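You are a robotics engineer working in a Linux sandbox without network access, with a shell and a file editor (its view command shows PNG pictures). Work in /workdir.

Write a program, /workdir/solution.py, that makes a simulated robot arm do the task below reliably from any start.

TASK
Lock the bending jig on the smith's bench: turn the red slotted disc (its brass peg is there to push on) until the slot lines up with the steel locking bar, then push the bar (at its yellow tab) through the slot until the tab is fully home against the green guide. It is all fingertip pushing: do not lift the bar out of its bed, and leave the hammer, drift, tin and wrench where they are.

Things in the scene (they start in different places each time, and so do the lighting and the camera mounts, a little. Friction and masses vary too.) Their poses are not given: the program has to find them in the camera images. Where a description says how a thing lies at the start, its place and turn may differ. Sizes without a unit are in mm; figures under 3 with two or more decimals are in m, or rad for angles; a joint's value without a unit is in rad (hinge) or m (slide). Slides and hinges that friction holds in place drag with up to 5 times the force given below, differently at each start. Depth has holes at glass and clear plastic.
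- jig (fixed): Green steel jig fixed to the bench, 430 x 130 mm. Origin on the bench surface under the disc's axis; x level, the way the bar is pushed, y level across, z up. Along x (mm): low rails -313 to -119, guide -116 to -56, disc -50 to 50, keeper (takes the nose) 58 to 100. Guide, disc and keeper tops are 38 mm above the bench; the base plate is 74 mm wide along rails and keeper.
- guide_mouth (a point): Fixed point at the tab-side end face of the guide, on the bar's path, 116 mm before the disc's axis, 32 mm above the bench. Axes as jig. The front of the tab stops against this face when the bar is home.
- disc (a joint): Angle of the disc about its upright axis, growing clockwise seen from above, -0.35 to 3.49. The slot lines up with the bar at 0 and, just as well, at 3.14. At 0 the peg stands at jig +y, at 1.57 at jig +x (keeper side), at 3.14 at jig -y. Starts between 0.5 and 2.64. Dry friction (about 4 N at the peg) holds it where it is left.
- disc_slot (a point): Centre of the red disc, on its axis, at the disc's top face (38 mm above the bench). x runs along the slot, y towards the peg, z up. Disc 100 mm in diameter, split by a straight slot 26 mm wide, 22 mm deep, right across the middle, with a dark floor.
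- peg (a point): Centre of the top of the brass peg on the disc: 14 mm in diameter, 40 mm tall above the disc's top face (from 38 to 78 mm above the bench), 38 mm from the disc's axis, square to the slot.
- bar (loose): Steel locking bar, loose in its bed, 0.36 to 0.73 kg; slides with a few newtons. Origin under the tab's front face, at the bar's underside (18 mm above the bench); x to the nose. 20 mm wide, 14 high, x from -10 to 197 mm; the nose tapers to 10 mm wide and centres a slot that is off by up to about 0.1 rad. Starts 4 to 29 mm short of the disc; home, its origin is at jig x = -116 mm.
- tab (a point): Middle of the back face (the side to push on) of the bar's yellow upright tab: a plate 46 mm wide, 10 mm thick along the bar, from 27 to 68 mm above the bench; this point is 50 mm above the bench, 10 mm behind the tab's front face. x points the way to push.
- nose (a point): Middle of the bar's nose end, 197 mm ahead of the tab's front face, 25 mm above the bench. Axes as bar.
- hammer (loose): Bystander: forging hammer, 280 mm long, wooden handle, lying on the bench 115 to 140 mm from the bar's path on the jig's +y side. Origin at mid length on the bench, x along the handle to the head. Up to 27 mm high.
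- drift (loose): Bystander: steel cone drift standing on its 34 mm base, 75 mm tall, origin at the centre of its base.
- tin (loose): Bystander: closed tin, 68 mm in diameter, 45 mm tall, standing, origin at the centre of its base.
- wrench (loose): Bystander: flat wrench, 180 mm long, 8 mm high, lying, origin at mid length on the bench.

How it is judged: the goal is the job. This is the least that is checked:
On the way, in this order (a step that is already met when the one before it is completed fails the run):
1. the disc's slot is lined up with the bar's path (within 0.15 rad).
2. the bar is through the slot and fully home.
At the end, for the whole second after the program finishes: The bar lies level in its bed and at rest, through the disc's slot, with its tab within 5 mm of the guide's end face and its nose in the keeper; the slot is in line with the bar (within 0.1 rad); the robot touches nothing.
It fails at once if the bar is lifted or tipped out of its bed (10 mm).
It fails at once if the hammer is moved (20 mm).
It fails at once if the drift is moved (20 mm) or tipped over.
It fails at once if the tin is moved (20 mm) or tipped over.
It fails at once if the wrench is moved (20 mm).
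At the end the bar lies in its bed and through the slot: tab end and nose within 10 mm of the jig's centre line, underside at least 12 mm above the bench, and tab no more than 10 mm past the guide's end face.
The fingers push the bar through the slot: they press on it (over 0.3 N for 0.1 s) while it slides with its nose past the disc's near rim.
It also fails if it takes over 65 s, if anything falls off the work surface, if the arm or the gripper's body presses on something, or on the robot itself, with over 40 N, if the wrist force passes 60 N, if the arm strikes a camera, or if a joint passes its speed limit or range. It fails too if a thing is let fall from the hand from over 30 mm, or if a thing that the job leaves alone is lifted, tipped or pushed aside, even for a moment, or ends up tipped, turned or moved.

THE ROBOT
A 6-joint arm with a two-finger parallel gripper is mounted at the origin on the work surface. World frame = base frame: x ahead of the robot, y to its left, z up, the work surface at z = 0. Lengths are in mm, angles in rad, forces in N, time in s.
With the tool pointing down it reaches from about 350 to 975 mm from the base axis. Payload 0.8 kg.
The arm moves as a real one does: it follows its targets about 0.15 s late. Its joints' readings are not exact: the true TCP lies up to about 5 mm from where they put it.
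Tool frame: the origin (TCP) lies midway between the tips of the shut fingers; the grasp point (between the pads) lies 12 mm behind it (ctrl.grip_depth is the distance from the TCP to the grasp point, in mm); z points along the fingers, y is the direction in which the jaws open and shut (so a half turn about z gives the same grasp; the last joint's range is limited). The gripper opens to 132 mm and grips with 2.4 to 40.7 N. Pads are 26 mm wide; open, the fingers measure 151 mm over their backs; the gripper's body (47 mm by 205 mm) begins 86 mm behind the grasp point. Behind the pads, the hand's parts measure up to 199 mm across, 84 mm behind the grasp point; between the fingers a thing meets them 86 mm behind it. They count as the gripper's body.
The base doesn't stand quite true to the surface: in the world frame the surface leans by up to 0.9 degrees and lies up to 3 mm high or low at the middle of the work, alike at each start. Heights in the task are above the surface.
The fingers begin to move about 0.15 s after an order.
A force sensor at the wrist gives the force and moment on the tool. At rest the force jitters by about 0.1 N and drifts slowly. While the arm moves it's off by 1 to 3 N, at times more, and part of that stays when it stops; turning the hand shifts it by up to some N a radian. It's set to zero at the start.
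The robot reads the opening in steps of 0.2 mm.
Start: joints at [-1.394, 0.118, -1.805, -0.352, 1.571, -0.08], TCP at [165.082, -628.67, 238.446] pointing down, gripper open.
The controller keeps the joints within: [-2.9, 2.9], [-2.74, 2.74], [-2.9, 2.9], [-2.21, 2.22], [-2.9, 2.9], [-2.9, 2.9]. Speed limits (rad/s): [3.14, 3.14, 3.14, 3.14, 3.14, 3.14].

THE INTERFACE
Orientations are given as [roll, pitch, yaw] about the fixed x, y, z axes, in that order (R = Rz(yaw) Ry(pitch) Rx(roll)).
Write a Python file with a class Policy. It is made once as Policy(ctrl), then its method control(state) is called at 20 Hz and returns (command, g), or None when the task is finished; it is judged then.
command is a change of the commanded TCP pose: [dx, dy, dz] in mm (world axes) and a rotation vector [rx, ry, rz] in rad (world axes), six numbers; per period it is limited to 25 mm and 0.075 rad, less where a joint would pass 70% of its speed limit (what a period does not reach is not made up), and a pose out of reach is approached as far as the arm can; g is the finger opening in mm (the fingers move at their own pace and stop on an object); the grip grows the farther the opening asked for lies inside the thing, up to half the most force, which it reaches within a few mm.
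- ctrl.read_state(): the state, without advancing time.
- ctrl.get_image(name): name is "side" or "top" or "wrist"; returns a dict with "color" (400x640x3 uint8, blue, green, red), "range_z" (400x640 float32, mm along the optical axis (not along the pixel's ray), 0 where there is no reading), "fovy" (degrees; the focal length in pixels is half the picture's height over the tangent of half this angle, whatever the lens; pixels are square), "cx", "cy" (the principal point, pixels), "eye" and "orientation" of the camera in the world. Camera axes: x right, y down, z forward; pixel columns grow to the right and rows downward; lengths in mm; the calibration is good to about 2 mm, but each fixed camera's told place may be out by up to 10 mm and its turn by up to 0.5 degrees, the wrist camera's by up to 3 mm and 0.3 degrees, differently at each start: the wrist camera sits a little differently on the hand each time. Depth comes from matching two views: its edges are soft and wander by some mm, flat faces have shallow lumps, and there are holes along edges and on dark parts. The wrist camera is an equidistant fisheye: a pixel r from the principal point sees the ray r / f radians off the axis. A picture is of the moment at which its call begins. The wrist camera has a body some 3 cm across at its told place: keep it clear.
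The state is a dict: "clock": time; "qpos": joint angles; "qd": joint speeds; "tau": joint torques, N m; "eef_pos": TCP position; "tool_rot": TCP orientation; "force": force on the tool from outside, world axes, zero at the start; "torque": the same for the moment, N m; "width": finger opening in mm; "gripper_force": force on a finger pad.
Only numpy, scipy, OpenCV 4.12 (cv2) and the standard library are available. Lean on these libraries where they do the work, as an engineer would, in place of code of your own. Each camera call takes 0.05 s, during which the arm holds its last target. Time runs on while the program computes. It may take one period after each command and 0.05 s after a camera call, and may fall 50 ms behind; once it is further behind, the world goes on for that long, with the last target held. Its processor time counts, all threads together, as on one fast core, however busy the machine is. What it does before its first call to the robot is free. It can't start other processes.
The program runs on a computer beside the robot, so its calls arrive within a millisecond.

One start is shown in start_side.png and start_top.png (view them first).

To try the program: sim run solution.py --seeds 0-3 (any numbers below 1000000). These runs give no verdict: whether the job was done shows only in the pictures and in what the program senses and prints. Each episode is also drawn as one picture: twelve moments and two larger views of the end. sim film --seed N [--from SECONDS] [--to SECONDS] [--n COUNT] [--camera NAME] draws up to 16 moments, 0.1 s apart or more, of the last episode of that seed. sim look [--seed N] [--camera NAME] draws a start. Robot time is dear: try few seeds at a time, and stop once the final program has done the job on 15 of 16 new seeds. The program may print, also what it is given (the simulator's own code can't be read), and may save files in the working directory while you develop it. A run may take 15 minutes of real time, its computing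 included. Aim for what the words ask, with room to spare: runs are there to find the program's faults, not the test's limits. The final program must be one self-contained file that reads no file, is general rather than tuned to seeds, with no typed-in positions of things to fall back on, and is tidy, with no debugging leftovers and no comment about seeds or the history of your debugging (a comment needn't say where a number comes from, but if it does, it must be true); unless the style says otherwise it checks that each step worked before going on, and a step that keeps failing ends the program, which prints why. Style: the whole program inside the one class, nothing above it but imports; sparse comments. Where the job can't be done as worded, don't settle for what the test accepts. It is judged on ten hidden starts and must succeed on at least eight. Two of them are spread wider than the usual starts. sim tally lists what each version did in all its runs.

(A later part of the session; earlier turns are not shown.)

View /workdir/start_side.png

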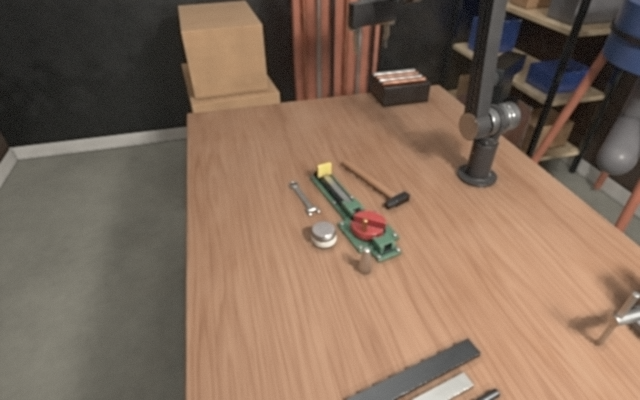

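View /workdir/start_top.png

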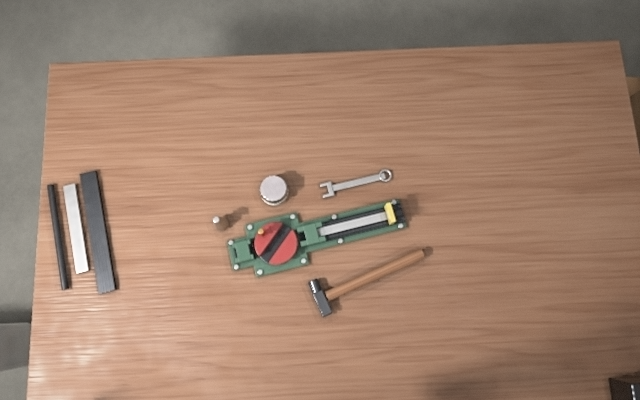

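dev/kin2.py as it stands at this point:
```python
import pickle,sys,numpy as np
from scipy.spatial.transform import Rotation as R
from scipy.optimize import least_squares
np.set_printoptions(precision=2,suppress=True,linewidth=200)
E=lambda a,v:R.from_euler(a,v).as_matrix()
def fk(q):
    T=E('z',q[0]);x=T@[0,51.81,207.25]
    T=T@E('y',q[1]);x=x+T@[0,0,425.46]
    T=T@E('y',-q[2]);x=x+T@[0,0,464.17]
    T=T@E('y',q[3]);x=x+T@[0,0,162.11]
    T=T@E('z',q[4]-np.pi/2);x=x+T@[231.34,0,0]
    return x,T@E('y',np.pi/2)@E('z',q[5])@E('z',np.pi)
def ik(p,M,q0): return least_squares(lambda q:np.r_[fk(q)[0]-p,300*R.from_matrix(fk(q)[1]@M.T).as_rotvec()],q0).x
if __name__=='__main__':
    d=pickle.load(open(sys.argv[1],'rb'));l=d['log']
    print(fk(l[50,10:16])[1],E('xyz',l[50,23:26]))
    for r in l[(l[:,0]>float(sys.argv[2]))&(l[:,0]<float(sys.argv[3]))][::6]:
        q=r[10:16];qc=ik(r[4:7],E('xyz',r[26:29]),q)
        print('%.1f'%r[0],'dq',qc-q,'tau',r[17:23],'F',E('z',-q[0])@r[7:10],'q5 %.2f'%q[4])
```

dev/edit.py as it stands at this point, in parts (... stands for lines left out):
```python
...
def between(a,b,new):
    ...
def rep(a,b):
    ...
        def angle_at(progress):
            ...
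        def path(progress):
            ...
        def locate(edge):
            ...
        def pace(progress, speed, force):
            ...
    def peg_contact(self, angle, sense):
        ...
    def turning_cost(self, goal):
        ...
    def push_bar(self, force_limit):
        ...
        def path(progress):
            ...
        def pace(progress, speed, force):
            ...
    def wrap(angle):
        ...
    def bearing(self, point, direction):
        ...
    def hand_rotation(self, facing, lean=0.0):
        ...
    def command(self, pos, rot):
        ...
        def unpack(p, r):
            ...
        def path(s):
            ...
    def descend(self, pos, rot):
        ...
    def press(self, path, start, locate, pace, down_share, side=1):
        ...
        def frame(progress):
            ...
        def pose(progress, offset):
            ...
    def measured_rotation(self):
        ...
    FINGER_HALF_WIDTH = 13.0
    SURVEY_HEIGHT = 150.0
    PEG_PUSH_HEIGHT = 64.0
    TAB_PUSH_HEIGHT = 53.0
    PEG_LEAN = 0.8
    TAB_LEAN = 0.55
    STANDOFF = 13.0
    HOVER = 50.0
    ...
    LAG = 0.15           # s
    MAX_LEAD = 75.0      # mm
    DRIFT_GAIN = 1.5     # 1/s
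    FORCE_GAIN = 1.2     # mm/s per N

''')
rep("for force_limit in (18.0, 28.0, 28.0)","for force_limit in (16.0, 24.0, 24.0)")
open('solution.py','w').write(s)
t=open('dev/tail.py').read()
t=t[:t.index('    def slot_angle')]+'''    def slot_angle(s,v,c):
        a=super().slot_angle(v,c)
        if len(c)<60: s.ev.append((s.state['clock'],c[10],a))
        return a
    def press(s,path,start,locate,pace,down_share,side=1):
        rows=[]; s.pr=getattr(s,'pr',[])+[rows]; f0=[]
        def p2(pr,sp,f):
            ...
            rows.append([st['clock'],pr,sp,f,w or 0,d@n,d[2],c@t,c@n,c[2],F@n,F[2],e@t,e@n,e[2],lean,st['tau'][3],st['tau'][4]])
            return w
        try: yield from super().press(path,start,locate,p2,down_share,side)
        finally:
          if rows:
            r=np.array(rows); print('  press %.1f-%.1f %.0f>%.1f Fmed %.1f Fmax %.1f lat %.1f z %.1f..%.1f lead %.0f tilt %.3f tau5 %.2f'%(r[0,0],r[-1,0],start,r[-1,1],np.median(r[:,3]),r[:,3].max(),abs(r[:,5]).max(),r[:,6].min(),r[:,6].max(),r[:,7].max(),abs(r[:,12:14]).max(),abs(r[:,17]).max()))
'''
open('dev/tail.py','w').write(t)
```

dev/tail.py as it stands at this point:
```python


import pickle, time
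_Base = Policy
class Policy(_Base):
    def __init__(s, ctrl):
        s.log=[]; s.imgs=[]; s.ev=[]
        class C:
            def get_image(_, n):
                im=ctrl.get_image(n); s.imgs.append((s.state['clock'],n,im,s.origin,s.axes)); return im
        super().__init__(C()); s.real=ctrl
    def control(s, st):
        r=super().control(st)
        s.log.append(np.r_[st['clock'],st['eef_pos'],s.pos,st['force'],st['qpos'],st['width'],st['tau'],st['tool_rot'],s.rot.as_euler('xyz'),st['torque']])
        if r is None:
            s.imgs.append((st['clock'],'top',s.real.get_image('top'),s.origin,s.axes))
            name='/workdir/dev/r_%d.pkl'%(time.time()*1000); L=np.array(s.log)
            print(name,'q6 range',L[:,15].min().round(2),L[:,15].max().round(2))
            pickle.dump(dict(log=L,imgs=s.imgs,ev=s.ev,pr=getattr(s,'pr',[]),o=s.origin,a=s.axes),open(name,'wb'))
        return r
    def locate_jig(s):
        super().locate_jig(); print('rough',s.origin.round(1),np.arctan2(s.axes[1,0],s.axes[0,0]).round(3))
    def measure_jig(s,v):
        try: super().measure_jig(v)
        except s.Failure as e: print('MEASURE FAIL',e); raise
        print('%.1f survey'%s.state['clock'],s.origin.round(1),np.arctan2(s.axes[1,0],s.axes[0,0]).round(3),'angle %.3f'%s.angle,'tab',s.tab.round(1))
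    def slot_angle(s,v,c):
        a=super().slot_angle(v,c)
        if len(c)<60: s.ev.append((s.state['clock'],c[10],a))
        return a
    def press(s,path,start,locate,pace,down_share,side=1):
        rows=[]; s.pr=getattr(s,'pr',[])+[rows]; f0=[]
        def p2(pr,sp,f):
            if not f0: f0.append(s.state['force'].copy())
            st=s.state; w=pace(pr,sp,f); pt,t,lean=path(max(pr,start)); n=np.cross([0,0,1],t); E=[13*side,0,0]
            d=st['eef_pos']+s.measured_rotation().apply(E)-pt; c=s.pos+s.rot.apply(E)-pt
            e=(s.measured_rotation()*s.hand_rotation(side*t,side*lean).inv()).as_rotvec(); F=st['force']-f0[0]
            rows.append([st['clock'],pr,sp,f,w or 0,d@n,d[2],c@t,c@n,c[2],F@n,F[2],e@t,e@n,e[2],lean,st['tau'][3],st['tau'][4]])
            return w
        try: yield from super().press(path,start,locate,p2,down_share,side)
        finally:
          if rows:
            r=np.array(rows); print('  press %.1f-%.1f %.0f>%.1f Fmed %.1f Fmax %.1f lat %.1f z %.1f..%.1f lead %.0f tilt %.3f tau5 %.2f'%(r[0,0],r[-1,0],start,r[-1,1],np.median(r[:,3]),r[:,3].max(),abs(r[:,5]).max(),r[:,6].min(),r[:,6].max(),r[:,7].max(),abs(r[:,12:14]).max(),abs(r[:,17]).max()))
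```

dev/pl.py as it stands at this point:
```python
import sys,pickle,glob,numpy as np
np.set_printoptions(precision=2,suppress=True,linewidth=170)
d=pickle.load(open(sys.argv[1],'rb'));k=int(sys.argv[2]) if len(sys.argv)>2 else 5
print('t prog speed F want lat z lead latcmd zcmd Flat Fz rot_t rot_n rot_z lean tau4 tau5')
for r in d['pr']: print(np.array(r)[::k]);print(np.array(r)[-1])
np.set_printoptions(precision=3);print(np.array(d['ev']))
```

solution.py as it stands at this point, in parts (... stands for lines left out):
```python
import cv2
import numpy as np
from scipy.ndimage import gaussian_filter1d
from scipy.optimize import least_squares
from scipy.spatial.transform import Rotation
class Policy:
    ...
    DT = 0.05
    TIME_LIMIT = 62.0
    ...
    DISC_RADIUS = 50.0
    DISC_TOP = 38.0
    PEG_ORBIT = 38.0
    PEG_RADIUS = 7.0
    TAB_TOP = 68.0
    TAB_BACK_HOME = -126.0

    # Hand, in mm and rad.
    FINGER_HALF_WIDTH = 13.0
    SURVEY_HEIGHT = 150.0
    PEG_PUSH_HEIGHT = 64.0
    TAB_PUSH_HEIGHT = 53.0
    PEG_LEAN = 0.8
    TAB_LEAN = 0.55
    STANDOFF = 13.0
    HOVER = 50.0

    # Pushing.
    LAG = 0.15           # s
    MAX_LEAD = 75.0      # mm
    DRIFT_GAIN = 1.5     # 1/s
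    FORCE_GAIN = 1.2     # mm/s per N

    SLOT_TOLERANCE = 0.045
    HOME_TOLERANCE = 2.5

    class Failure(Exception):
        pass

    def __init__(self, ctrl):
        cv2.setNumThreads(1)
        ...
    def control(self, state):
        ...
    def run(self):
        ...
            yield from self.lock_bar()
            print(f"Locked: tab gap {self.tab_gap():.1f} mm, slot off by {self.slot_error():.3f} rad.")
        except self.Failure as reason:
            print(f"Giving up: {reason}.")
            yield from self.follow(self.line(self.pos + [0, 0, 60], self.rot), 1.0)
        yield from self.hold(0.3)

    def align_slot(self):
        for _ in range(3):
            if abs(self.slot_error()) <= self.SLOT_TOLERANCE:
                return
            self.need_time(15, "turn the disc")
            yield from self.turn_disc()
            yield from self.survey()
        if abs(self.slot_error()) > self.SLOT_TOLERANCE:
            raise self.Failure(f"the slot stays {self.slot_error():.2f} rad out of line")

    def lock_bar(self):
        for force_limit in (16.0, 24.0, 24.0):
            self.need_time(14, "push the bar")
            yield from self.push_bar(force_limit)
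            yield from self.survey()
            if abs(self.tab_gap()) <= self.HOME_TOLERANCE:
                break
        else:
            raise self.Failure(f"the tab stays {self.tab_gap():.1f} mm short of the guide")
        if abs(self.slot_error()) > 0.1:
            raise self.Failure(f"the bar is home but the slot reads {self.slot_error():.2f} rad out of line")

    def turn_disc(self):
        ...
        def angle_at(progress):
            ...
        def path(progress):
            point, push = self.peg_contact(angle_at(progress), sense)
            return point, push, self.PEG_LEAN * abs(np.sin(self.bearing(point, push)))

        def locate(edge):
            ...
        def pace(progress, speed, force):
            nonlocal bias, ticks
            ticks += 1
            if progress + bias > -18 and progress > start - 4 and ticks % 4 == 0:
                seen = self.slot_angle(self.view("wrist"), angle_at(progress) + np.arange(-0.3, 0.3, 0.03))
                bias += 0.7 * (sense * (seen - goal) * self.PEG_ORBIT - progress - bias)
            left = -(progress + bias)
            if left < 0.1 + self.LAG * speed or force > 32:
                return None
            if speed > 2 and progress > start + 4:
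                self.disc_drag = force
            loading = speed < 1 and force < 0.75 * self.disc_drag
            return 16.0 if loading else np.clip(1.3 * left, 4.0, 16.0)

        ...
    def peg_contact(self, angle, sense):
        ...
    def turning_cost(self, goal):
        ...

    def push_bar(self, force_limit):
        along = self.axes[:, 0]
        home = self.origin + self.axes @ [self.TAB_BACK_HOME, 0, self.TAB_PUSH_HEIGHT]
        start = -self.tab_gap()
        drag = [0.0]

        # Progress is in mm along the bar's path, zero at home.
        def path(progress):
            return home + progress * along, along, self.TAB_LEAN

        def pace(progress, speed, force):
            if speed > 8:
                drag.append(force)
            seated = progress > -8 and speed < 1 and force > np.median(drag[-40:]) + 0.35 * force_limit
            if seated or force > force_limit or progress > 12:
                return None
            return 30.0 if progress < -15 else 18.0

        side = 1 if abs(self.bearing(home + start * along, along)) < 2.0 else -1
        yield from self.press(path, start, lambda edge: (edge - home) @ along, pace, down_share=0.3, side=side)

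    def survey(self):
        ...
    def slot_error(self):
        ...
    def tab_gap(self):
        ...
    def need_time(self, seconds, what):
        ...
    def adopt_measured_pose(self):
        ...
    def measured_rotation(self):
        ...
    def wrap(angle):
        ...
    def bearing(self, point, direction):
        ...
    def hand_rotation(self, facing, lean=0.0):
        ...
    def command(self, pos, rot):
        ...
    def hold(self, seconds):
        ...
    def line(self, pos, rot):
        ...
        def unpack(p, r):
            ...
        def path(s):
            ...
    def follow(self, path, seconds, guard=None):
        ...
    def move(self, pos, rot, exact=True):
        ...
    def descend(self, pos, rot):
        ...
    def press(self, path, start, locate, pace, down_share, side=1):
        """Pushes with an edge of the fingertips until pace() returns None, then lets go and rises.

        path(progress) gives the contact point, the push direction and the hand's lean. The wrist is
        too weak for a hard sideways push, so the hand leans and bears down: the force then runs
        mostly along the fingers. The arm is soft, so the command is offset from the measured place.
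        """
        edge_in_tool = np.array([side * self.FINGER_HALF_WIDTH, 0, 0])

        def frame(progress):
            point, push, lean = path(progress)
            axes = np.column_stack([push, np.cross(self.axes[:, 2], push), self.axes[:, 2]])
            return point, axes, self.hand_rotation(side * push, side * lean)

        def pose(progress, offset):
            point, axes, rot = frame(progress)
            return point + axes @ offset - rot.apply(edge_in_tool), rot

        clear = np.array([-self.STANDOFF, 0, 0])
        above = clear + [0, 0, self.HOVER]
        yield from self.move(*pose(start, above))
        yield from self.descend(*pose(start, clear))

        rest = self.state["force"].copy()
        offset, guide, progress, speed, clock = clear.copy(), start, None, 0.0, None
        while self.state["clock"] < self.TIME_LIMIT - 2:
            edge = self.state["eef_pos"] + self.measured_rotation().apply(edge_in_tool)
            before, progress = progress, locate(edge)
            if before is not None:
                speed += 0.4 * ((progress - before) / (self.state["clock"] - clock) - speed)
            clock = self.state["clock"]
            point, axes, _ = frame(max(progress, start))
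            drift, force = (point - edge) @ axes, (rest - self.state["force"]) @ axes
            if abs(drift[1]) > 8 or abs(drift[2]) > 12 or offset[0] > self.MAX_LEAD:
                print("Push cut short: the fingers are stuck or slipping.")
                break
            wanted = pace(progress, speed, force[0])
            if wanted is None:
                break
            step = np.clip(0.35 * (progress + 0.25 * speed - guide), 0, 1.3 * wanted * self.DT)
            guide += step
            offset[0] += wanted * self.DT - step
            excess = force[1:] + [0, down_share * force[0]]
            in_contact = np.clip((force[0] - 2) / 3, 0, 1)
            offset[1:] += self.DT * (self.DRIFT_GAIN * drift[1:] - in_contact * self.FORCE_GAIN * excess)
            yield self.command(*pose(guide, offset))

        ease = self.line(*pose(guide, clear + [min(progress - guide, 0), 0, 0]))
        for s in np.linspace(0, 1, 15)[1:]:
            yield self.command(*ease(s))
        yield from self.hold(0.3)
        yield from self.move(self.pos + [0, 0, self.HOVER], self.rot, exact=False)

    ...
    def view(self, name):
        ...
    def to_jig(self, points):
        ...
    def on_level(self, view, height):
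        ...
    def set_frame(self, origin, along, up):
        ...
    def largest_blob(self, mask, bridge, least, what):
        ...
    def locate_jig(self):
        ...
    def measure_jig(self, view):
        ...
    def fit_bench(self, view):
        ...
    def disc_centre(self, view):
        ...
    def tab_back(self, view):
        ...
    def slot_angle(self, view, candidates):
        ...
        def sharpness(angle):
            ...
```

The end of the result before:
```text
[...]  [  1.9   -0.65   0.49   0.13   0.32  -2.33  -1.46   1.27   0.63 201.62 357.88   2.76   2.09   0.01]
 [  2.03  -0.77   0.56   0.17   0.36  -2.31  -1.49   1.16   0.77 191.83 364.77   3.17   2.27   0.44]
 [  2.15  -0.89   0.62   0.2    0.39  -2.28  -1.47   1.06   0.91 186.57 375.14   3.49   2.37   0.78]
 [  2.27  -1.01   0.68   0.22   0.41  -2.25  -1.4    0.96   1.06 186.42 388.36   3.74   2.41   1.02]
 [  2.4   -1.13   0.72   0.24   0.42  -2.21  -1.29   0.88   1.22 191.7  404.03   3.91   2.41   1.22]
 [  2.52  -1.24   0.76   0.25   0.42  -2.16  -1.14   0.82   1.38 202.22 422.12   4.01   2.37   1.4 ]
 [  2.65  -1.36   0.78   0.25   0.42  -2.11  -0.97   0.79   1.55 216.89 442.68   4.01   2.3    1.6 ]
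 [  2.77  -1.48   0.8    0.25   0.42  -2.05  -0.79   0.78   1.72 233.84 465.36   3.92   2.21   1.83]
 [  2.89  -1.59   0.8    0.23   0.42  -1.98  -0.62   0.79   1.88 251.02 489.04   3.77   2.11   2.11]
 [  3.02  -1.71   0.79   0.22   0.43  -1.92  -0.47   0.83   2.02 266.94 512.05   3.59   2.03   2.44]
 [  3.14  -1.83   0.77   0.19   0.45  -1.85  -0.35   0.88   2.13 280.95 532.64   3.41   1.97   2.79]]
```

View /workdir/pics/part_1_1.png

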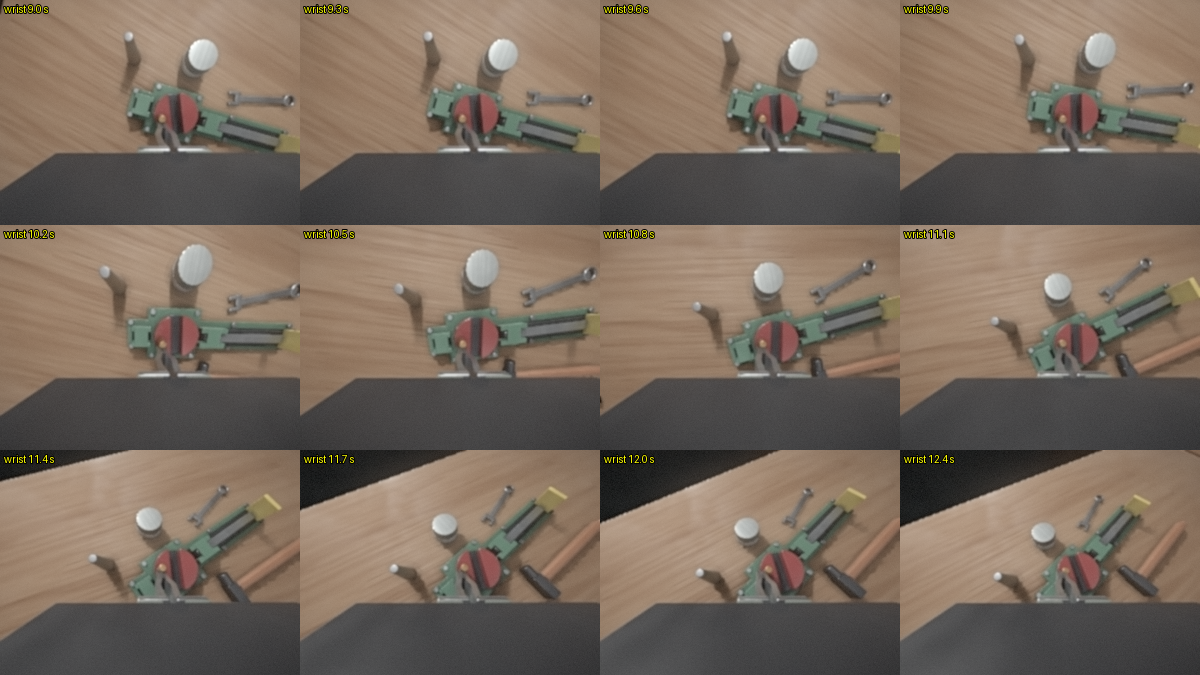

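```bash
cd /workdir; python3 - <<'E'
s=open('solution.py').read()
s=s.replace("return point, push, self.PEG_LEAN * abs(np.sin(self.bearing(point, push)))","return point, push, np.interp(np.sin(self.bearing(point, push)) ** 2, (0, 1), self.PEG_LEAN)")
s=s.replace("PEG_LEAN = 0.8","PEG_LEAN = (0.35, 0.8)    # for a push in line with the arm, and across it")
open('solution.py','w').write(s)
t=open('dev/tail.py').read()
t=t.replace("        if r is None:\n","""        if len(s.log)==1: s.name='/workdir/dev/r_%d.pkl'%(time.time()*1000+id(s)%97); print(s.name)
        if len(s.log)%4==0: pickle.dump(dict(log=s.log,ev=s.ev,pr=getattr(s,'pr',[]),o=s.origin,a=s.axes),open(s.name,'wb'))
        if r is None:
""").replace("name='/workdir/dev/r_%d.pkl'%(time.time()*1000); L","name=s.name; L").replace("print(name,'q6","print('q6")
open('dev/tail.py','w').write(t)
E
sed -i "s/l=d\['log'\]/l=np.array(d['log'])/" dev/kin2.py
cat solution.py dev/tail.py > dev/dbg.py; sim run dev/dbg.py --seeds 1 | tee dev/out; f=$(grep -o '/workdir/dev/r_.*pkl' dev/out); python3 dev/pl.py $f 3 | head -70;  python3 dev/kin2.py $f 7 17
```

```text
seed 1: ran (38.05 s)
  peaks (forces smoothed over 0.04 s; joint_speed as a share of its limit): {'wrist_N': 27.05, 'joint_speed': 0.48}
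  printed:
    rough [499.  102.2 -11. ] 1.816
    /workdir/dev/r_1799213762726.pkl
    4.5 survey [498.4  97.1  -2.2] 1.825 angle 1.178 tab [-274.5   -0. ]
      press 7.4-17.6 -75>6.6 Fmed 18.0 Fmax 22.0 lat 2.9 z -3.1..0.9 lead 49 tilt 0.139 tau5 2.68
    21.6 survey [498.4  97.   -2.1] 1.824 angle 3.142 tab [-274.1    0. ]
      press 25.6-31.7 -148>-0.8 Fmed 2.2 Fmax 14.2 lat 2.4 z -4.4..1.5 lead 28 tilt 0.068 tau5 2.20
    36.4 survey [498.5  97.   -2.1] 1.824 angle 3.146 tab [-127.     0.8]
    Locked: tab gap 1.0 mm, slot off by 0.004 rad.
    q6 range -0.61 2.01
seed 1 drawn, picture: /workdir/pics/film_19_1.png
1 run
t prog speed F want lat z lead latcmd zcmd Flat Fz rot_t rot_n rot_z lean tau4 tau5
[[  7.4  -86.59   0.   ...   0.42  -2.77   0.29]
 [  7.55 -86.65  -0.51 ...   0.42  -2.75   0.24]
 [  7.7  -86.02   3.86 ...   0.42  -2.78   0.05]
 ...
 [ 17.2    3.48   3.76 ...   0.8    2.05  -2.63]
 [ 17.4    4.28   3.88 ...   0.8    2.    -2.65]
 [ 17.6    6.62   9.85 ...   0.79   2.04  -2.67]]
[ 17.6    6.62   9.85  21.49   0.     2.92   0.76  48.15 -12.3   -1.82   7.15   5.45   0.03   0.13   0.08   0.79   2.04  -2.67]
[[  25.55 -161.33    0.      0.     30.     -0.59    0.12  -13.     -0.     -0.08    0.      0.     -0.      0.     -0.      0.55   -2.1     0.35]
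 [  25.7  -160.82    3.96    0.41   30.     -0.34   -0.49   -8.5     0.13   -0.08   -0.38    0.21   -0.     -0.     -0.      0.55   -2.04    0.33]
 [  25.85 -157.6    18.93   -0.09   30.      1.76   -3.69   -4.      0.03    0.27   -0.45    0.36    0.     -0.     -0.      0.55   -2.11    0.36]
 [  26.   -152.58   31.84   -0.36   30.      1.29   -3.33    0.5    -0.45    1.21    0.17    0.38    0.     -0.01   -0.      0.55   -2.14    0.34]
 [  26.15 -150.05   17.86    1.94   30.      1.02   -1.06    5.     -0.63    1.77   -0.14   -1.46    0.01    0.01   -0.01    0.55   -1.77    0.66]
 [  26.3  -143.89   39.4     1.33   30.      0.51    0.12    5.3    -0.94    1.95    0.1    -1.23    0.01    0.     -0.      0.55   -2.01    0.68]
 [  26.45 -139.34   31.29    1.56   30.     -0.66    1.36    5.25   -0.91    1.79    0.3    -1.52    0.      0.     -0.      0.55   -1.88    0.73]
 [  26.6  -133.78   35.38    1.02   30.     -1.09    1.4     4.2    -0.74    1.48    0.16   -1.49    0.      0.     -0.      0.55   -1.98    0.72]
 [  26.75 -129.5    30.9     1.49   30.     -1.07    1.36    4.41   -0.49    1.16    0.48   -1.08    0.      0.      0.      0.55   -1.92    0.74]
 [  26.9  -125.13   29.16    1.3    30.     -1.09    1.34    4.55   -0.25    0.86    0.35   -0.18   -0.      0.     -0.      0.55   -1.92    0.73]
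 [  27.05 -120.64   29.56    1.26   30.     -1.09    1.25    4.56   -0.01    0.57    0.21   -0.2    -0.      0.     -0.      0.55   -1.85    0.72]
 [  27.2  -116.17   29.85    1.89   30.     -1.08    1.17    4.58    0.24    0.29    0.07    0.05   -0.      0.     -0.      0.55   -1.8     0.68]
 [  27.35 -111.77   29.32    2.02   30.     -1.04    1.09    4.69    0.48    0.03    0.23    0.57   -0.      0.     -0.      0.55   -1.74    0.64]
 [  27.5  -107.39   29.24    2.28   30.     -0.91    0.98    4.81    0.7    -0.21    0.27    1.23   -0.      0.     -0.      0.55   -1.66    0.62]
 [  27.65 -102.99   29.4     2.61   30.     -0.78    0.88    4.9     0.9    -0.41   -0.03    1.28   -0.      0.     -0.      0.55   -1.6     0.59]
 [  27.8   -98.55   29.67    2.74   30.     -0.64    0.75    4.96    1.06   -0.57    0.52    2.11   -0.      0.     -0.      0.55   -1.49    0.56]
 [  27.95  -94.04   30.13    2.98   30.     -0.49    0.61    4.95    1.2    -0.67    0.25    2.67   -0.      0.     -0.      0.55   -1.41    0.52]
 [  28.1   -89.47   30.45    2.74   30.     -0.27    0.42    4.89    1.3    -0.69   -0.42    3.48   -0.      0.     -0.      0.55   -1.35    0.5 ]
 [  28.25  -84.75   31.6     3.14   30.      0.09    0.07    4.67    1.33   -0.67    0.      3.37   -0.      0.     -0.      0.55   -1.31    0.47]
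 [  28.4   -79.88   32.07    3.09   30.      0.59   -0.47    4.29    1.26   -0.48    0.02    3.17   -0.      0.     -0.      0.55   -1.35    0.47]
 [  28.55  -75.33   30.7     3.3    30.      0.75   -0.54    4.25    1.1    -0.22    0.07    3.28   -0.      0.      0.      0.55   -1.35    0.5 ]
 [  28.7   -70.61   31.18    2.95   30.      0.84   -0.56    4.03    0.94    0.07    0.25    2.6     0.      0.      0.      0.55   -1.44    0.54]
 [  28.85  -66.01   30.74    2.83   30.      0.93   -0.56    3.92    0.75    0.27   -0.03    2.49    0.      0.      0.      0.55   -1.5     0.56]
 [  29.    -61.4    30.65    2.34   30.      0.93   -0.55    3.81    0.54    0.46   -0.4     2.32    0.      0.      0.      0.55   -1.57    0.58]
 [  29.15  -56.8    30.6     2.21   30.      0.87   -0.54    3.71    0.33    0.6    -0.04    1.27    0.     -0.      0.      0.55   -1.63    0.6 ]
 [  29.3   -52.26   30.38    2.17   30.      0.76   -0.51    3.67    0.14    0.72    0.3     0.66    0.     -0.      0.      0.55   -1.74    0.66]
 [  29.45  -47.73   30.14    1.87   30.      0.69   -0.48    3.64   -0.03    0.84   -0.12    0.28    0.     -0.      0.      0.55   -1.84    0.68]
 [  29.6   -43.25   29.86    1.87   30.      0.55   -0.39    3.66   -0.17    0.94   -0.53   -0.33    0.      0.      0.      0.55   -1.92    0.73]
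 [  29.75  -38.74   29.93    1.65   30.      0.29   -0.19    3.65   -0.28    1.02    0.01   -0.5     0.     -0.      0.      0.55   -2.      0.74]
 [  29.9   -34.52   28.42    1.77   30.     -0.4     0.5     3.93   -0.3     1.02   -0.     -0.67    0.      0.      0.      0.55   -1.99    0.74]
 [  30.05  -30.32   28.23    1.61   30.     -0.8     0.97    4.23   -0.17    0.86    0.16    0.01   -0.      0.      0.      0.55   -1.96    0.75]
 [  30.2   -25.93   28.84    1.62   30.     -0.88    1.06    4.35    0.02    0.64    0.24   -0.29   -0.      0.      0.      0.55   -1.95    0.72]
 [  30.35  -25.36    8.79    4.86   30.     -0.54    1.15    8.27    0.17    0.38   -0.91    0.01    0.      0.01    0.      0.55   -1.25    1.1 ]
 [  30.5   -25.03    3.45    7.37   30.      0.15    1.07   12.44    0.07   -0.11   -0.89    0.63    0.      0.02    0.      0.55   -0.75    1.38]
 [  30.65  -24.85    1.64    9.18   30.      0.46    1.02   16.76   -0.15   -0.6    -0.6     1.49    0.      0.03    0.      0.55   -0.4     1.6 ]
 [  30.8   -24.78    0.78   10.75   30.      0.14    0.93   21.2    -0.22   -1.01    0.87    2.73    0.      0.05    0.      0.55   -0.41    1.83]
 [  30.95  -24.61    1.04   13.09   30.      0.2     0.96   25.52   -0.12   -1.34   -0.02    1.98    0.      0.06    0.      0.55   -0.02    2.04]
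 [  31.1   -16.6    63.76    9.37   30.     -0.19    1.47   22.01   -0.21   -1.93   -1.98   -1.91   -0.      0.04   -0.      0.55   -0.46    1.74]
 [  31.25   -1.04   58.97    6.53   18.     -0.98   -0.7     9.75   -0.27   -2.25   -0.25    2.97   -0.      0.01   -0.01    0.55   -0.99    1.  ]
 [  31.4    -0.88   13.35    8.51   18.     -1.03   -0.54   12.29   -0.09   -2.02   -0.68    1.81   -0.      0.03   -0.      0.55   -0.54    1.16]
 [  31.55   -0.81    3.2     9.53   18.     -1.02   -0.55   14.92   -0.     -2.09   -0.81    1.3    -0.      0.03    0.      0.55   -0.41    1.28]
 [  31.7    -0.81    0.66   10.47    0.     -1.05   -0.58   17.62    0.14   -2.22    0.11    1.84   -0.      0.04    0.      0.55   -0.35    1.46]]
[31.7  -0.81  0.66 10.47  0.   -1.05 -0.58 17.62  0.14 -2.22  0.11  1.84 -0.    0.04  0.    0.55 -0.35  1.46]
[[13.35   2.679  2.455]
 [14.     2.836  2.606]
 [14.45   2.887  2.653]
 [14.7    2.907  2.675]
 [14.95   2.931  2.701]
 [15.2    2.98   2.754]
 [15.45   2.999  2.771]
 [15.7    3.044  2.818]
 [15.95   3.077  2.851]
 [16.2    3.113  2.891]
 [16.45   3.139  2.919]
 [16.7    3.176  2.958]
 [16.95   3.208  2.988]
 [17.2    3.233  3.019]
 [17.45   3.267  3.053]]
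[[ 0.99 -0.14  0.02]
 [-0.14 -0.99 -0.01]
 [ 0.02  0.01 -1.  ]] [[ 0.99 -0.14  0.02]
 [-0.14 -0.99 -0.01]
 [ 0.02  0.01 -1.  ]]
7.0 dq [ 0.    0.02 -0.   -0.02 -0.    0.  ] tau [-0.39 -3.19  3.73 -2.78  0.3   0.07] F [-0.3   2.31  0.17] q5 1.82
7.3 dq [ 0. -0. -0. -0. -0.  0.] tau [ 0.16 -3.21  3.51 -2.77  0.3   0.08] F [-0.89  2.15  0.55] q5 1.82
7.7 dq [ 0.01  0.    0.01  0.   -0.    0.  ] tau [ 1.56 -3.16  7.4  -2.78  0.14  0.09] F [-0.68  1.98  0.59] q5 1.82
8.0 dq [ 0.    0.    0.01  0.   -0.    0.  ] tau [ 1.53 -3.25  9.25 -1.93  0.03  0.08] F [-0.19  2.41  0.83] q5 1.81
8.2 dq [ 0.02  0.    0.01  0.   -0.02  0.05] tau [ 1.59 -3.51  9.44 -1.34  0.06  0.08] F [-1.03  2.38  0.37] q5 1.80
8.6 dq [ 0.02  0.    0.01  0.01 -0.03  0.07] tau [ 1.61 -3.37  9.95 -1.33  0.04  0.1 ] F [-2.21  2.22  1.56] q5 1.76
8.8 dq [ 0.02  0.01  0.01  0.01 -0.    0.02] tau [ 1.62  0.03 13.44 -0.66  0.11  0.13] F [-17.29  -1.45  14.49] q5 1.72
9.2 dq [ 0.03  0.    0.02  0.02 -0.01  0.07] tau [ 2.38  0.16 14.45 -0.73  0.3   0.11] F [-20.31  -2.54  16.72] q5 1.71
9.4 dq [ 0.03  0.01  0.02  0.01 -0.02  0.09] tau [ 2.26 -0.4  15.05 -1.03  0.46  0.1 ] F [-19.87  -1.58  14.54] q5 1.66
9.8 dq [ 0.03  0.01  0.02 -0.   -0.02  0.1 ] tau [ 2.06 -0.94 15.43 -1.24  0.45  0.04] F [-18.94  -0.98  13.81] q5 1.60
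10.1 dq [ 0.03  0.02  0.02 -0.02 -0.02  0.1 ] tau [ 1.63 -1.23 15.54 -2.71  0.39  0.02] F [-17.79   0.41  13.46] q5 1.54
10.3 dq [ 0.02  0.02  0.02 -0.02 -0.02  0.08] tau [ 1.41 -1.95 15.94 -2.91  0.4   0.02] F [-18.2    0.76  11.98] q5 1.48
10.7 dq [ 0.01  0.02  0.02 -0.02 -0.02  0.06] tau [ 1.41 -2.49 16.23 -3.03  0.43  0.02] F [-17.87   1.46  10.46] q5 1.42
10.9 dq [ 0.01  0.02  0.02 -0.02 -0.04  0.07] tau [ 0.81 -2.8  16.18 -2.98  0.17  0.  ] F [-17.76   3.86  11.2 ] q5 1.38
11.2 dq [ 0.01  0.02  0.02 -0.02 -0.05  0.06] tau [-0.01 -3.1  15.96 -2.87 -0.11 -0.02] F [-17.48   5.71  10.78] q5 1.32
11.6 dq [ 0.01  0.02  0.02 -0.01 -0.06  0.06] tau [-0.47 -3.19 15.5  -2.64 -0.24 -0.02] F [-17.55   6.82  11.11] q5 1.26
11.8 dq [-0.    0.01  0.02  0.   -0.07  0.05] tau [-1.38 -3.33 14.76 -2.42 -0.61 -0.  ] F [-16.8    9.37  11.28] q5 1.21
12.2 dq [-0.01  0.01  0.02  0.01 -0.08  0.04] tau [-2.18 -3.57 14.19 -1.06 -1.    0.  ] F [-15.24  11.47  10.03] q5 1.16
12.4 dq [-0.01  0.01  0.02  0.02 -0.09  0.05] tau [-3.01 -3.46 13.09 -0.86 -1.32  0.01] F [-13.7   13.3   10.98] q5 1.12
12.8 dq [-0.01  0.01  0.01  0.03 -0.1   0.04] tau [-3.89 -3.34 11.94 -0.7  -1.64  0.03] F [-12.54  14.99  11.27] q5 1.07
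13.1 dq [-0.01  0.    0.01  0.04 -0.1   0.04] tau [-4.69 -3.22 10.72 -0.55 -1.92  0.05] F [-10.33  17.14  11.31] q5 1.04
13.3 dq [-0.02  0.    0.01  0.04 -0.11  0.04] tau [-5.5  -2.99  9.5  -0.37 -2.18  0.04] F [-7.85 18.36 11.13] q5 1.00
13.7 dq [-0.02  0.    0.01  0.06 -0.12  0.05] tau [-6.25 -4.66  8.01 -0.13 -2.37  0.06] F [-6.07 19.86 11.24] q5 0.97
14.0 dq [-0.02 -0.01  0.01  0.1  -0.12  0.1 ] tau [ -6.9  -10.31   5.76   0.27  -2.45   0.1 ] F [-2.83 20.84 12.67] q5 0.94
14.3 dq [-0.03 -0.   -0.01  0.04 -0.11  0.02] tau [ -9.5  -10.24   5.13   0.27  -2.64   0.09] F [-0.85 21.54 11.8 ] q5 0.92
14.7 dq [-0.04 -0.   -0.01  0.03 -0.11  0.02] tau [-13.3   -8.95   5.11   0.26  -2.66   0.1 ] F [-0.09 21.46 11.34] q5 0.91
15.1 dq [-0.04 -0.01 -0.    0.08 -0.12  0.06] tau [-14.26  -9.37   4.76   0.38  -2.66   0.12] F [ 0.06 21.34 11.74] q5 0.91
15.4 dq [-0.04 -0.   -0.01  0.04 -0.12  0.02] tau [-14.99  -9.84   2.92   0.84  -2.67   0.12] F [ 2.68 22.07 12.1 ] q5 0.90
15.8 dq [-0.04 -0.01 -0.01  0.09 -0.12  0.06] tau [-15.09 -10.34   2.36   1.06  -2.67   0.15] F [ 4.71 22.02 11.63] q5 0.90
16.2 dq [-0.04 -0.   -0.02  0.07 -0.13  0.05] tau [-15.18 -10.78   2.     1.15  -2.65   0.16] F [ 6.02 22.13 10.37] q5 0.91
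16.6 dq [-0.05 -0.   -0.02  0.07 -0.13  0.05] tau [-15.65 -10.55   1.11   1.58  -2.64   0.18] F [ 9.13 21.98  9.29] q5 0.91
16.9 dq [-0.05 -0.   -0.02  0.07 -0.13  0.04] tau [-15.84 -10.3    0.4    2.    -2.65   0.17] F [11.71 21.63  8.6 ] q5 0.91
```

```bash
cd /workdir; sed -i 's/linewidth=170/linewidth=170,threshold=100000/' dev/pl.py; python3 dev/pl.py dev/r_1799213762726.pkl 5 | head -45; python3 - <<'E'
import pickle,numpy as np,cv2
np.set_printoptions(precision=2,suppress=True,linewidth=170)
d=pickle.load(open('dev/r_1799213762726.pkl','rb'));l=d['log'];print(l[(l[:,0]>7)&(l[:,0]<20)][::8,16])
e=pickle.load(open('dev/r_1799213686565.pkl','rb'))
c=lambda im:cv2.resize(im[2]['color'][120:300,280:480],None,fx=3,fy=3,interpolation=cv2.INTER_CUBIC)
cv2.imwrite('dev/b.png',np.vstack([np.hstack([c(d['imgs'][i]) for i in (2,9,16)]),np.hstack([c(e['imgs'][i]) for i in (2,5,8)])]))
E
```

View /workdir/dev/b.png

```text
t prog speed F want lat z lead latcmd zcmd Flat Fz rot_t rot_n rot_z lean tau4 tau5
[[  7.4  -86.59   0.     0.    16.    -0.63   0.2  -13.    -0.    -0.01   0.     0.    -0.    -0.    -0.     0.42  -2.77   0.29]
 [  7.65 -86.36   1.91   0.22  16.     0.37  -1.58  -9.     0.2    0.05  -0.18   0.03   0.     0.    -0.     0.42  -2.78   0.14]
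 [  7.9  -82.86  18.37   0.07  16.     1.08  -1.34  -5.    -0.32   0.96   0.14   0.14   0.     0.    -0.     0.42  -2.29   0.05]
 [  8.15 -77.68  19.08   0.    16.    -0.46   0.94  -1.01  -0.3    0.97  -0.22   0.08  -0.    -0.    -0.     0.42  -1.32   0.04]
 [  8.4  -73.75  16.21  -0.24  16.    -1.13   0.74   2.14   0.2    0.65  -0.23   0.21   0.     0.    -0.02   0.41  -1.34   0.04]
 [  8.65 -71.38   7.4    6.38  16.    -1.72  -0.03   3.79   0.67   0.49   1.94   4.87  -0.     0.01  -0.03   0.39  -1.14   0.06]
 [  8.9  -70.75   2.6   19.37  16.    -2.03  -0.45   7.21   2.13   1.33   5.05  16.07  -0.01   0.01  -0.04   0.39  -0.59   0.15]
 [  9.15 -68.55   9.52  20.15  16.    -1.89  -0.43   8.99   4.23   2.79   3.48  16.16  -0.01   0.     0.01   0.37  -0.73   0.3 ]
 [  9.4  -65.46  12.44  19.74  16.    -1.8   -0.43   9.99   5.71   4.01   1.79  13.71  -0.02   0.01   0.02   0.36  -0.99   0.44]
 [  9.65 -61.74  15.53  19.16  16.    -1.69  -0.47  10.34   6.72   4.77  -0.79  13.09  -0.01   0.01   0.01   0.35  -1.19   0.45]
 [  9.9  -57.56  16.99  18.94  16.    -1.53  -0.55  10.24   6.97   5.51  -2.2   12.8   -0.01   0.01   0.01   0.35  -2.54   0.42]
 [ 10.15 -53.28  16.91  18.01  16.    -1.41  -0.53   9.99   6.78   6.17  -3.61  12.65  -0.01   0.02   0.     0.36  -2.79   0.36]
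 [ 10.4  -49.6   14.26  17.15  16.    -1.23  -0.52  10.28   6.     6.79  -5.15  10.74  -0.02   0.01  -0.01   0.38  -2.94   0.41]
 [ 10.65 -46.31  12.87  16.56  16.    -1.01  -0.51  10.89   4.67   7.1   -6.69   9.9   -0.02   0.01  -0.01   0.41  -3.03   0.43]
 [ 10.9  -42.85  14.04  16.67  16.    -0.81  -0.46  11.35   3.01   7.26  -6.9   10.51  -0.01   0.02   0.01   0.44  -2.99   0.21]
 [ 11.15 -39.52  13.18  16.51  16.    -0.65  -0.41  11.95   1.1    7.49  -7.24   9.59  -0.01   0.02   0.01   0.47  -2.91   0.  ]
 [ 11.4  -36.41  12.39  16.07  16.    -0.36  -0.38  12.76  -0.83   7.61  -7.83   9.52  -0.     0.02   0.01   0.5   -2.75  -0.11]
 [ 11.65 -33.46  11.57  16.34  16.    -0.19  -0.33  13.73  -3.16   7.76  -8.14  10.15   0.01   0.03   0.02   0.53  -2.59  -0.37]
 [ 11.9  -30.79  10.65  16.76  16.    -0.04  -0.26  15.    -5.43   7.93  -7.03  10.7    0.01   0.03   0.02   0.56  -2.23  -0.67]
 [ 12.15 -28.46   9.43  16.72  16.     0.15  -0.18  16.63  -7.54   7.99  -6.6    9.47   0.02   0.04   0.03   0.59  -1.06  -1.  ]
 [ 12.4  -25.87  10.24  16.5   16.     0.35  -0.13  18.    -9.53   7.97  -6.3   10.44   0.03   0.05   0.04   0.62  -0.9   -1.27]
 [ 12.65 -23.52   9.34  17.06  16.     0.47  -0.1   19.58 -11.46   8.1   -5.16  10.7    0.03   0.05   0.04   0.65  -0.75  -1.52]
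 [ 12.9  -21.34   8.7   16.97  16.     0.64  -0.05  21.38 -13.19   8.2   -3.81  10.48   0.04   0.06   0.04   0.67  -0.61  -1.8 ]
 [ 13.15 -19.2    8.43  18.04  16.     0.8   -0.01  23.22 -14.66   8.25  -3.42  10.81   0.04   0.07   0.05   0.69  -0.46  -2.01]
 [ 13.45 -16.81   8.02  17.82  16.     0.9   -0.04  24.99 -15.66   8.21  -2.95  10.69   0.04   0.08   0.05   0.71  -0.32  -2.26]
 [ 13.7  -14.91   8.36  18.64  16.     1.03  -0.    27.   -16.83   8.14  -1.89  10.68   0.04   0.09   0.06   0.73  -0.13  -2.37]
 [ 13.95 -12.14  11.54  19.8   16.     1.26  -0.03  28.16 -17.69   8.14  -0.78  12.38   0.03   0.09   0.07   0.75   0.28  -2.43]
 [ 14.25 -10.58   4.94  19.35  16.     1.22   0.08  30.47 -18.27   8.23   0.77  11.99   0.04   0.09   0.03   0.76   0.26  -2.63]
 [ 14.55  -9.31   3.98  19.45  16.     1.4    0.15  33.47 -18.19   8.04   0.8   10.77   0.04   0.1    0.05   0.77   0.26  -2.64]
 [ 14.85  -8.55   2.52  19.4   16.     1.51   0.15  36.77 -18.42   7.69   0.62  10.98   0.04   0.1    0.05   0.77   0.25  -2.64]
 [ 15.15  -6.56   6.89  19.34  16.     1.78   0.09  38.89 -18.71   7.38   0.59  11.26   0.04   0.11   0.08   0.78   0.55  -2.67]
 [ 15.45  -5.42   2.93  19.85  16.     1.73   0.14  41.49 -19.37   7.11   2.13  11.54   0.04   0.11   0.05   0.79   0.84  -2.67]
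 [ 15.8   -3.06   6.55  19.88  15.17   2.04   0.19  43.41 -18.83   6.81   2.95  10.51   0.04   0.13   0.07   0.79   1.04  -2.66]
 [ 16.1   -1.63   5.04  19.83  13.29   2.15   0.27  45.49 -18.99   6.26   2.9   10.02   0.04   0.13   0.06   0.8    1.05  -2.68]
 [ 16.4   -0.32   3.95  20.6   11.44   2.18   0.36  47.21 -18.89   5.38   5.     9.36   0.04   0.14   0.05   0.8    1.38  -2.67]
 [ 16.7    1.32   5.4   21.14   9.09   2.3    0.44  48.26 -17.96   4.15   6.05   8.68   0.04   0.14   0.05   0.8    1.72  -2.65]
 [ 17.05   2.98   4.52  21.38   6.98   2.38   0.6   48.71 -16.64   2.56   7.94   6.96   0.04   0.14   0.04   0.8    2.02  -2.63]
 [ 17.35   4.07   3.64  21.46   5.37   2.45   0.7   49.21 -15.14   0.27   8.48   4.76   0.04   0.14   0.04   0.8    2.02  -2.65]]
[ 17.6    6.62   9.85  21.49   0.     2.92   0.76  48.15 -12.3   -1.82   7.15   5.45   0.03   0.13   0.08   0.79   2.04  -2.67]
[[  25.55 -161.33    0.      0.     30.     -0.59    0.12  -13.     -0.     -0.08    0.      0.     -0.      0.     -0.      0.55   -2.1     0.35]
 [  25.8  -158.89   14.34   -0.11   30.      1.19   -2.58   -5.5     0.12    0.07    0.36    0.05    0.     -0.     -0.      0.55   -2.11    0.37]
 [  26.05 -151.06   31.21    0.29   30.      0.54   -2.2     2.     -0.54    1.46   -0.6     0.6     0.     -0.     -0.      0.55   -2.1     0.37]
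 [  26.3  -143.89   39.4     1.33   30.      0.51    0.12    5.3    -0.94    1.95    0.1    -1.23    0.01    0.     -0.      0.55   -2.01    0.68]
 [  26.55 -135.49   36.23    1.54   30.     -0.93    1.38    4.4    -0.81    1.58    0.52   -1.52    0.      0.     -0.      0.55   -1.95    0.72]
[0.48 0.48 0.48 0.48 0.48 0.48 0.48 0.48 0.48 0.48 0.48 0.48 0.48 0.48 0.48 0.48 0.48 0.48 0.48 0.48 0.48 0.48 0.48 0.48 0.48 0.48 0.48 0.48 0.48 0.48 0.48]
```

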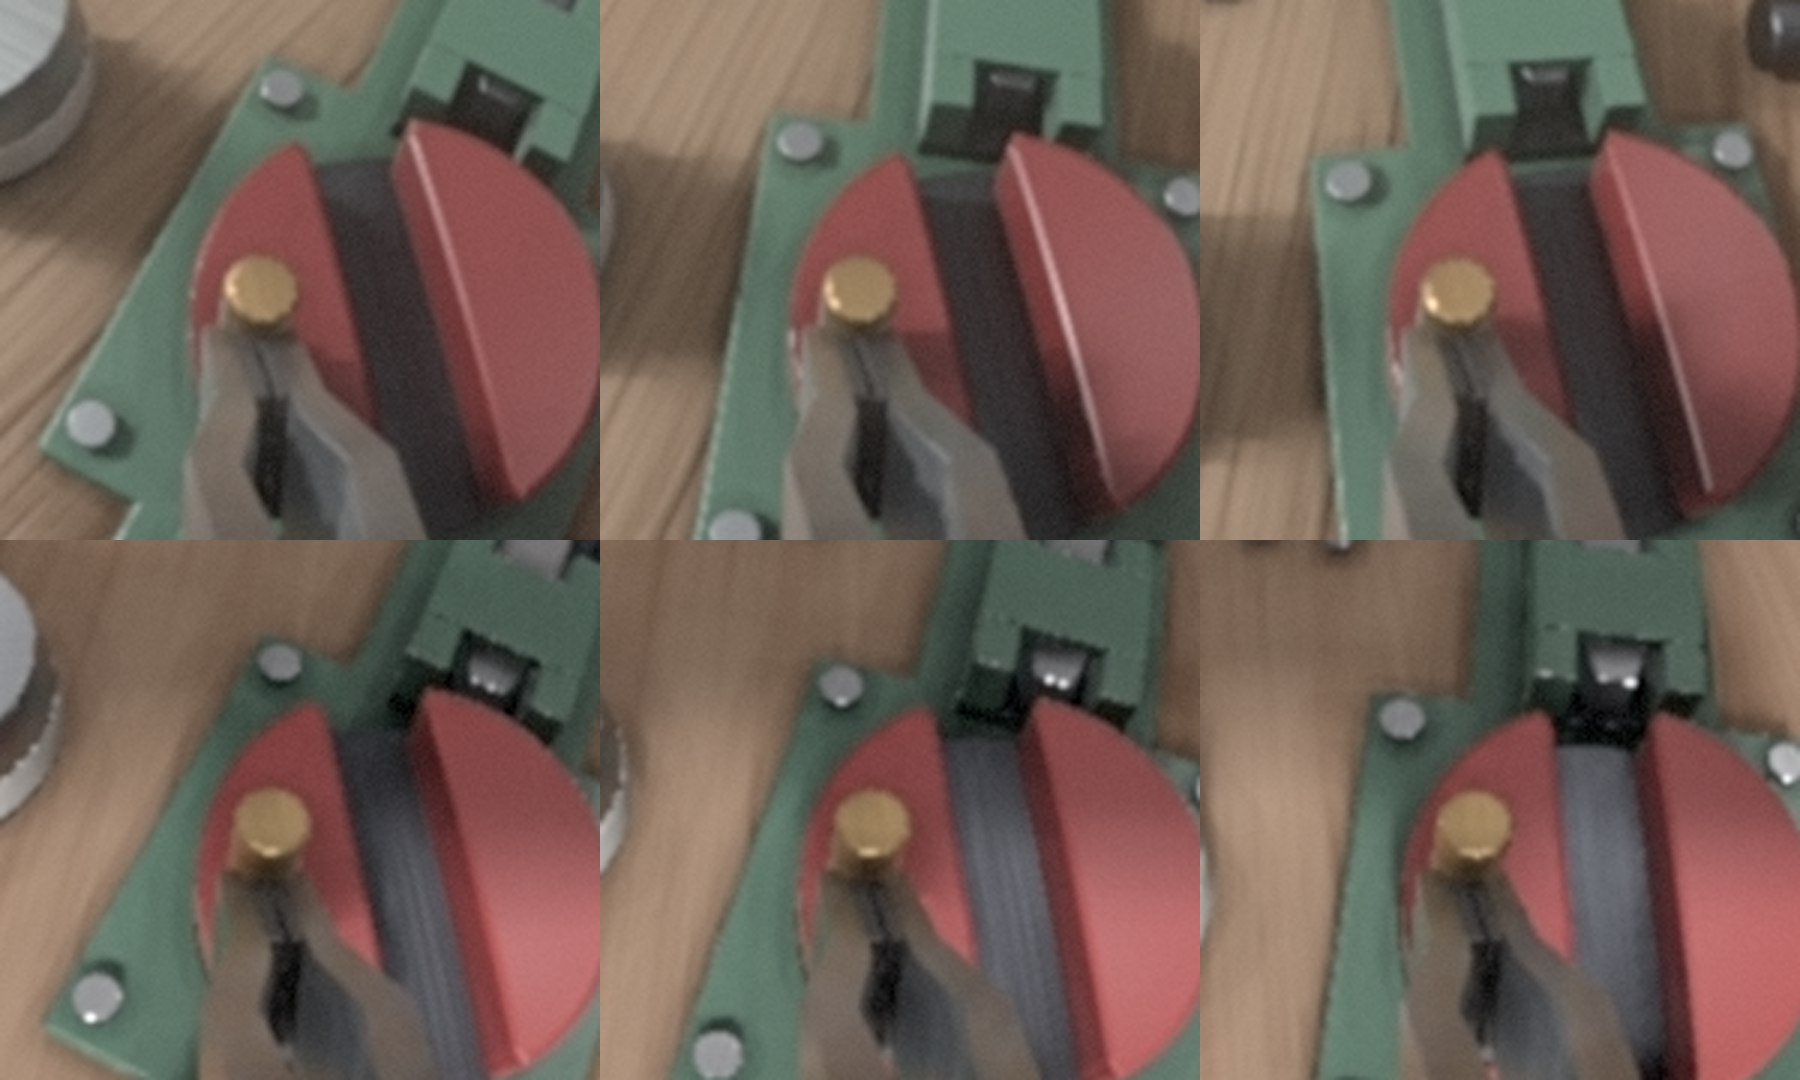

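```bash
cd /workdir; cat > dev/edit.py <<'E'
s=open('solution.py').read()
def between(a,b,new):
    global s
    i=s.index(a);j=s.index(b,i);s=s[:i]+new+s[j:]
def rep(a,b):
    global s
    assert s.count(a)==1,a
    s=s.replace(a,b)
rep("    FINGER_HALF_WIDTH = 13.0\n","    FINGER_EDGE = 10.0        # from the TCP to the rounded edge that pushes\n")
rep("side * self.FINGER_HALF_WIDTH","side * self.FINGER_EDGE")
rep("TAB_PUSH_HEIGHT = 53.0","TAB_PUSH_HEIGHT = (59.0, 46.0)    # at the start and at home")
rep("(0.35, 0.8) ","(0.35, 0.85)")
rep("STANDOFF = 13.0","STANDOFF = 14.0")
rep("FORCE_GAIN = 1.2","FORCE_GAIN = 1.8")
rep("HOME_TOLERANCE = 2.5","HOME_TOLERANCE = 3.5")
rep("    SLOT_TOLERANCE = 0.045\n","    SLOT_TOLERANCES = (0.045, 0.07, 0.07)    # before each try at turning\n")
between("    def align_slot","    def lock_bar",'''    def align_slot(self):
        for tolerance in self.SLOT_TOLERANCES:
            if abs(self.slot_error()) <= tolerance:
                return
            self.need_time(20, "turn the disc")
            yield from self.turn_disc()
            yield from self.survey()
        if abs(self.slot_error()) > tolerance:
            raise self.Failure(f"the slot stays {self.slot_error():.2f} rad out of line")

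''')
rep("(16.0, 24.0, 24.0)","(20.0, 28.0, 28.0)")
rep("self.need_time(14, \"push the bar\")","self.need_time(9, \"push the bar\")")
rep("+ 0.35 * force_limit","+ 0.3 * force_limit")
rep("self.angle_at" if 0 else "angle_at(progress) + np.arange(-0.3, 0.3, 0.03)","angle_at(progress + bias) + np.arange(-0.36, 0.36, 0.03)")
rep("return 16.0 if loading else np.clip(1.3 * left, 4.0, 16.0)","return 14.0 if loading else np.clip(1.3 * left, 4.0, 14.0)")
rep("[self.TAB_BACK_HOME, 0, self.TAB_PUSH_HEIGHT]","[self.TAB_BACK_HOME, 0, 0]")
rep('''        # Progress is in mm along the bar's path, zero at home.
        def path(progress):
            return home + progress * along, along, self.TAB_LEAN
''','''        # Progress is in mm along the bar's path, zero at home. The fingers slide down the tab as
        # they go, which holds the bar's tail down so that its nose does not dip before the keeper.
        def path(progress):
            height = np.interp(progress, (-150, 0), self.TAB_PUSH_HEIGHT)
            return home + progress * along + height * self.axes[:, 2], along, self.TAB_LEAN
''')
rep("down_share=0.3, side","down_share=0.5, side")
open('solution.py','w').write(s)
E
python3 dev/edit.py; sed -i 's/c\[10\],a/c[12],a/; s/E=\[13\*side/E=[10*side/' dev/tail.py; cat solution.py dev/tail.py > dev/dbg.py; sim run dev/dbg.py --seeds 3-6 | tee dev/out
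```

```text
seed 3: stopped at 14.11 s: joint 6 passed its speed limit (14.11 s, 0.07 s of it while the program computed)
  peaks (forces smoothed over 0.04 s; joint_speed as a share of its limit): {'wrist_N': 26.7, 'joint_speed': 2.21}
  printed:
    rough [591.6 -17.1   4.4] 1.607
    /workdir/dev/r_1799213913153.pkl
    4.3 survey [588.4  -6.7  -3.4] 1.615 angle 0.698 tab [-277.2   -0. ]
      press 8.9-13.8 -27>1.4 Fmed 10.3 Fmax 20.4 lat 5.8 z -4.4..1.7 lead 39 tilt 0.149 tau5 2.68
seed 4: ran (35.14 s, 0.19 s of it while the program computed)
  peaks (forces smoothed over 0.04 s; joint_speed as a share of its limit): {'wrist_N': 15.31, 'joint_speed': 0.62}
  printed:
    rough [590.1 165.8 -11.8] 1.328
    /workdir/dev/r_1799213913156.pkl
    5.0 survey [592.2 165.7  -6.3] 1.336 angle 1.786 tab [-275.7    0. ]
      press 8.8-14.8 -52>1.2 Fmed 9.5 Fmax 13.8 lat 5.2 z -5.0..0.3 lead 18 tilt 0.060 tau5 2.25
    18.6 survey [592.1 166.   -6.2] 1.337 angle 3.156 tab [-275.8   -0. ]
      press 23.4-29.5 -150>-0.6 Fmed 2.1 Fmax 9.8 lat 1.6 z -1.6..2.0 lead 9 tilt 0.010 tau5 1.01
    33.4 survey [592.2 165.8  -6.3] 1.337 angle 3.154 tab [-127.6    0.5]
    Locked: tab gap 1.6 mm, slot off by 0.012 rad.
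    q6 range -1.94 2.31
seed 5: ran (34.24 s, 0.19 s of it while the program computed)
  peaks (forces smoothed over 0.04 s; joint_speed as a share of its limit): {'wrist_N': 20.97, 'joint_speed': 0.47}
  printed:
    rough [629.7  38.4  -8.2] 1.439
    /workdir/dev/r_1799213913230.pkl
    4.6 survey [628.6  41.   -6.6] 1.444 angle 0.612 tab [-278.6    0. ]
      press 9.1-13.2 -23>-2.8 Fmed 8.0 Fmax 16.5 lat 5.6 z -4.1..1.8 lead 29 tilt 0.122 tau5 2.67
    17.3 survey [628.2  41.7  -6.7] 1.446 angle 0.068 tab [-279.5    0. ]
      press 21.3-27.8 -153>-0.2 Fmed 2.4 Fmax 8.8 lat 1.9 z -4.0..2.4 lead 14 tilt 0.028 tau5 1.26
    32.5 survey [628.2  41.6  -6.6] 1.446 angle 0.034 tab [-128.8    1.7]
    Locked: tab gap 2.8 mm, slot off by 0.034 rad.
    q6 range -2.18 2.57
seed 6: ran (51.01 s, 0.26 s of it while the program computed)
  peaks (forces smoothed over 0.04 s; joint_speed as a share of its limit): {'wrist_N': 9.16, 'joint_speed': 0.46}
  printed:
    rough [645.6  27.3  -4.1] 1.47
    /workdir/dev/r_1799213914137.pkl
    4.5 survey [ 6.441e+02  2.930e+01 -4.000e-01] 1.498 angle 2.602 tab [-269.7    0. ]
      press 8.9-12.8 -21>-1.2 Fmed 4.0 Fmax 8.2 lat 3.6 z -2.3..1.0 lead 15 tilt 0.029 tau5 1.43
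    16.7 survey [ 6.442e+02  2.950e+01 -4.000e-01] 1.5 angle 3.070 tab [-270.    0.]
      press 20.7-21.6 -3>-4.2 Fmed 0.2 Fmax 0.6 lat 0.7 z -1.6..0.3 lead -2 tilt 0.003 tau5 0.68
    25.6 survey [ 6.441e+02  2.960e+01 -4.000e-01] 1.5 angle 3.068 tab [-270.1   -0. ]
      press 29.6-30.5 -3>-4.3 Fmed -0.0 Fmax 0.4 lat 0.7 z -1.5..0.3 lead -2 tilt 0.003 tau5 0.69
    34.5 survey [ 6.442e+02  2.950e+01 -4.000e-01] 1.5 angle 3.072 tab [-270.1    0. ]
      press 38.4-44.6 -144>-1.0 Fmed 1.7 Fmax 8.0 lat 1.9 z -4.4..2.6 lead 14 tilt 0.028 tau5 1.38
    49.2 survey [ 6.442e+02  2.960e+01 -4.000e-01] 1.5 angle 3.108 tab [-127.3   -0.2]
    Locked: tab gap 1.3 mm, slot off by -0.034 rad.
    q6 range -2.2 1.98
seed 3 drawn, picture: /workdir/pics/film_23_3.png
seed 4 drawn, picture: /workdir/pics/film_23_4.png
seed 5 drawn, picture: /workdir/pics/film_23_5.png
seed 6 drawn, picture: /workdir/pics/film_23_6.png
4 run
```

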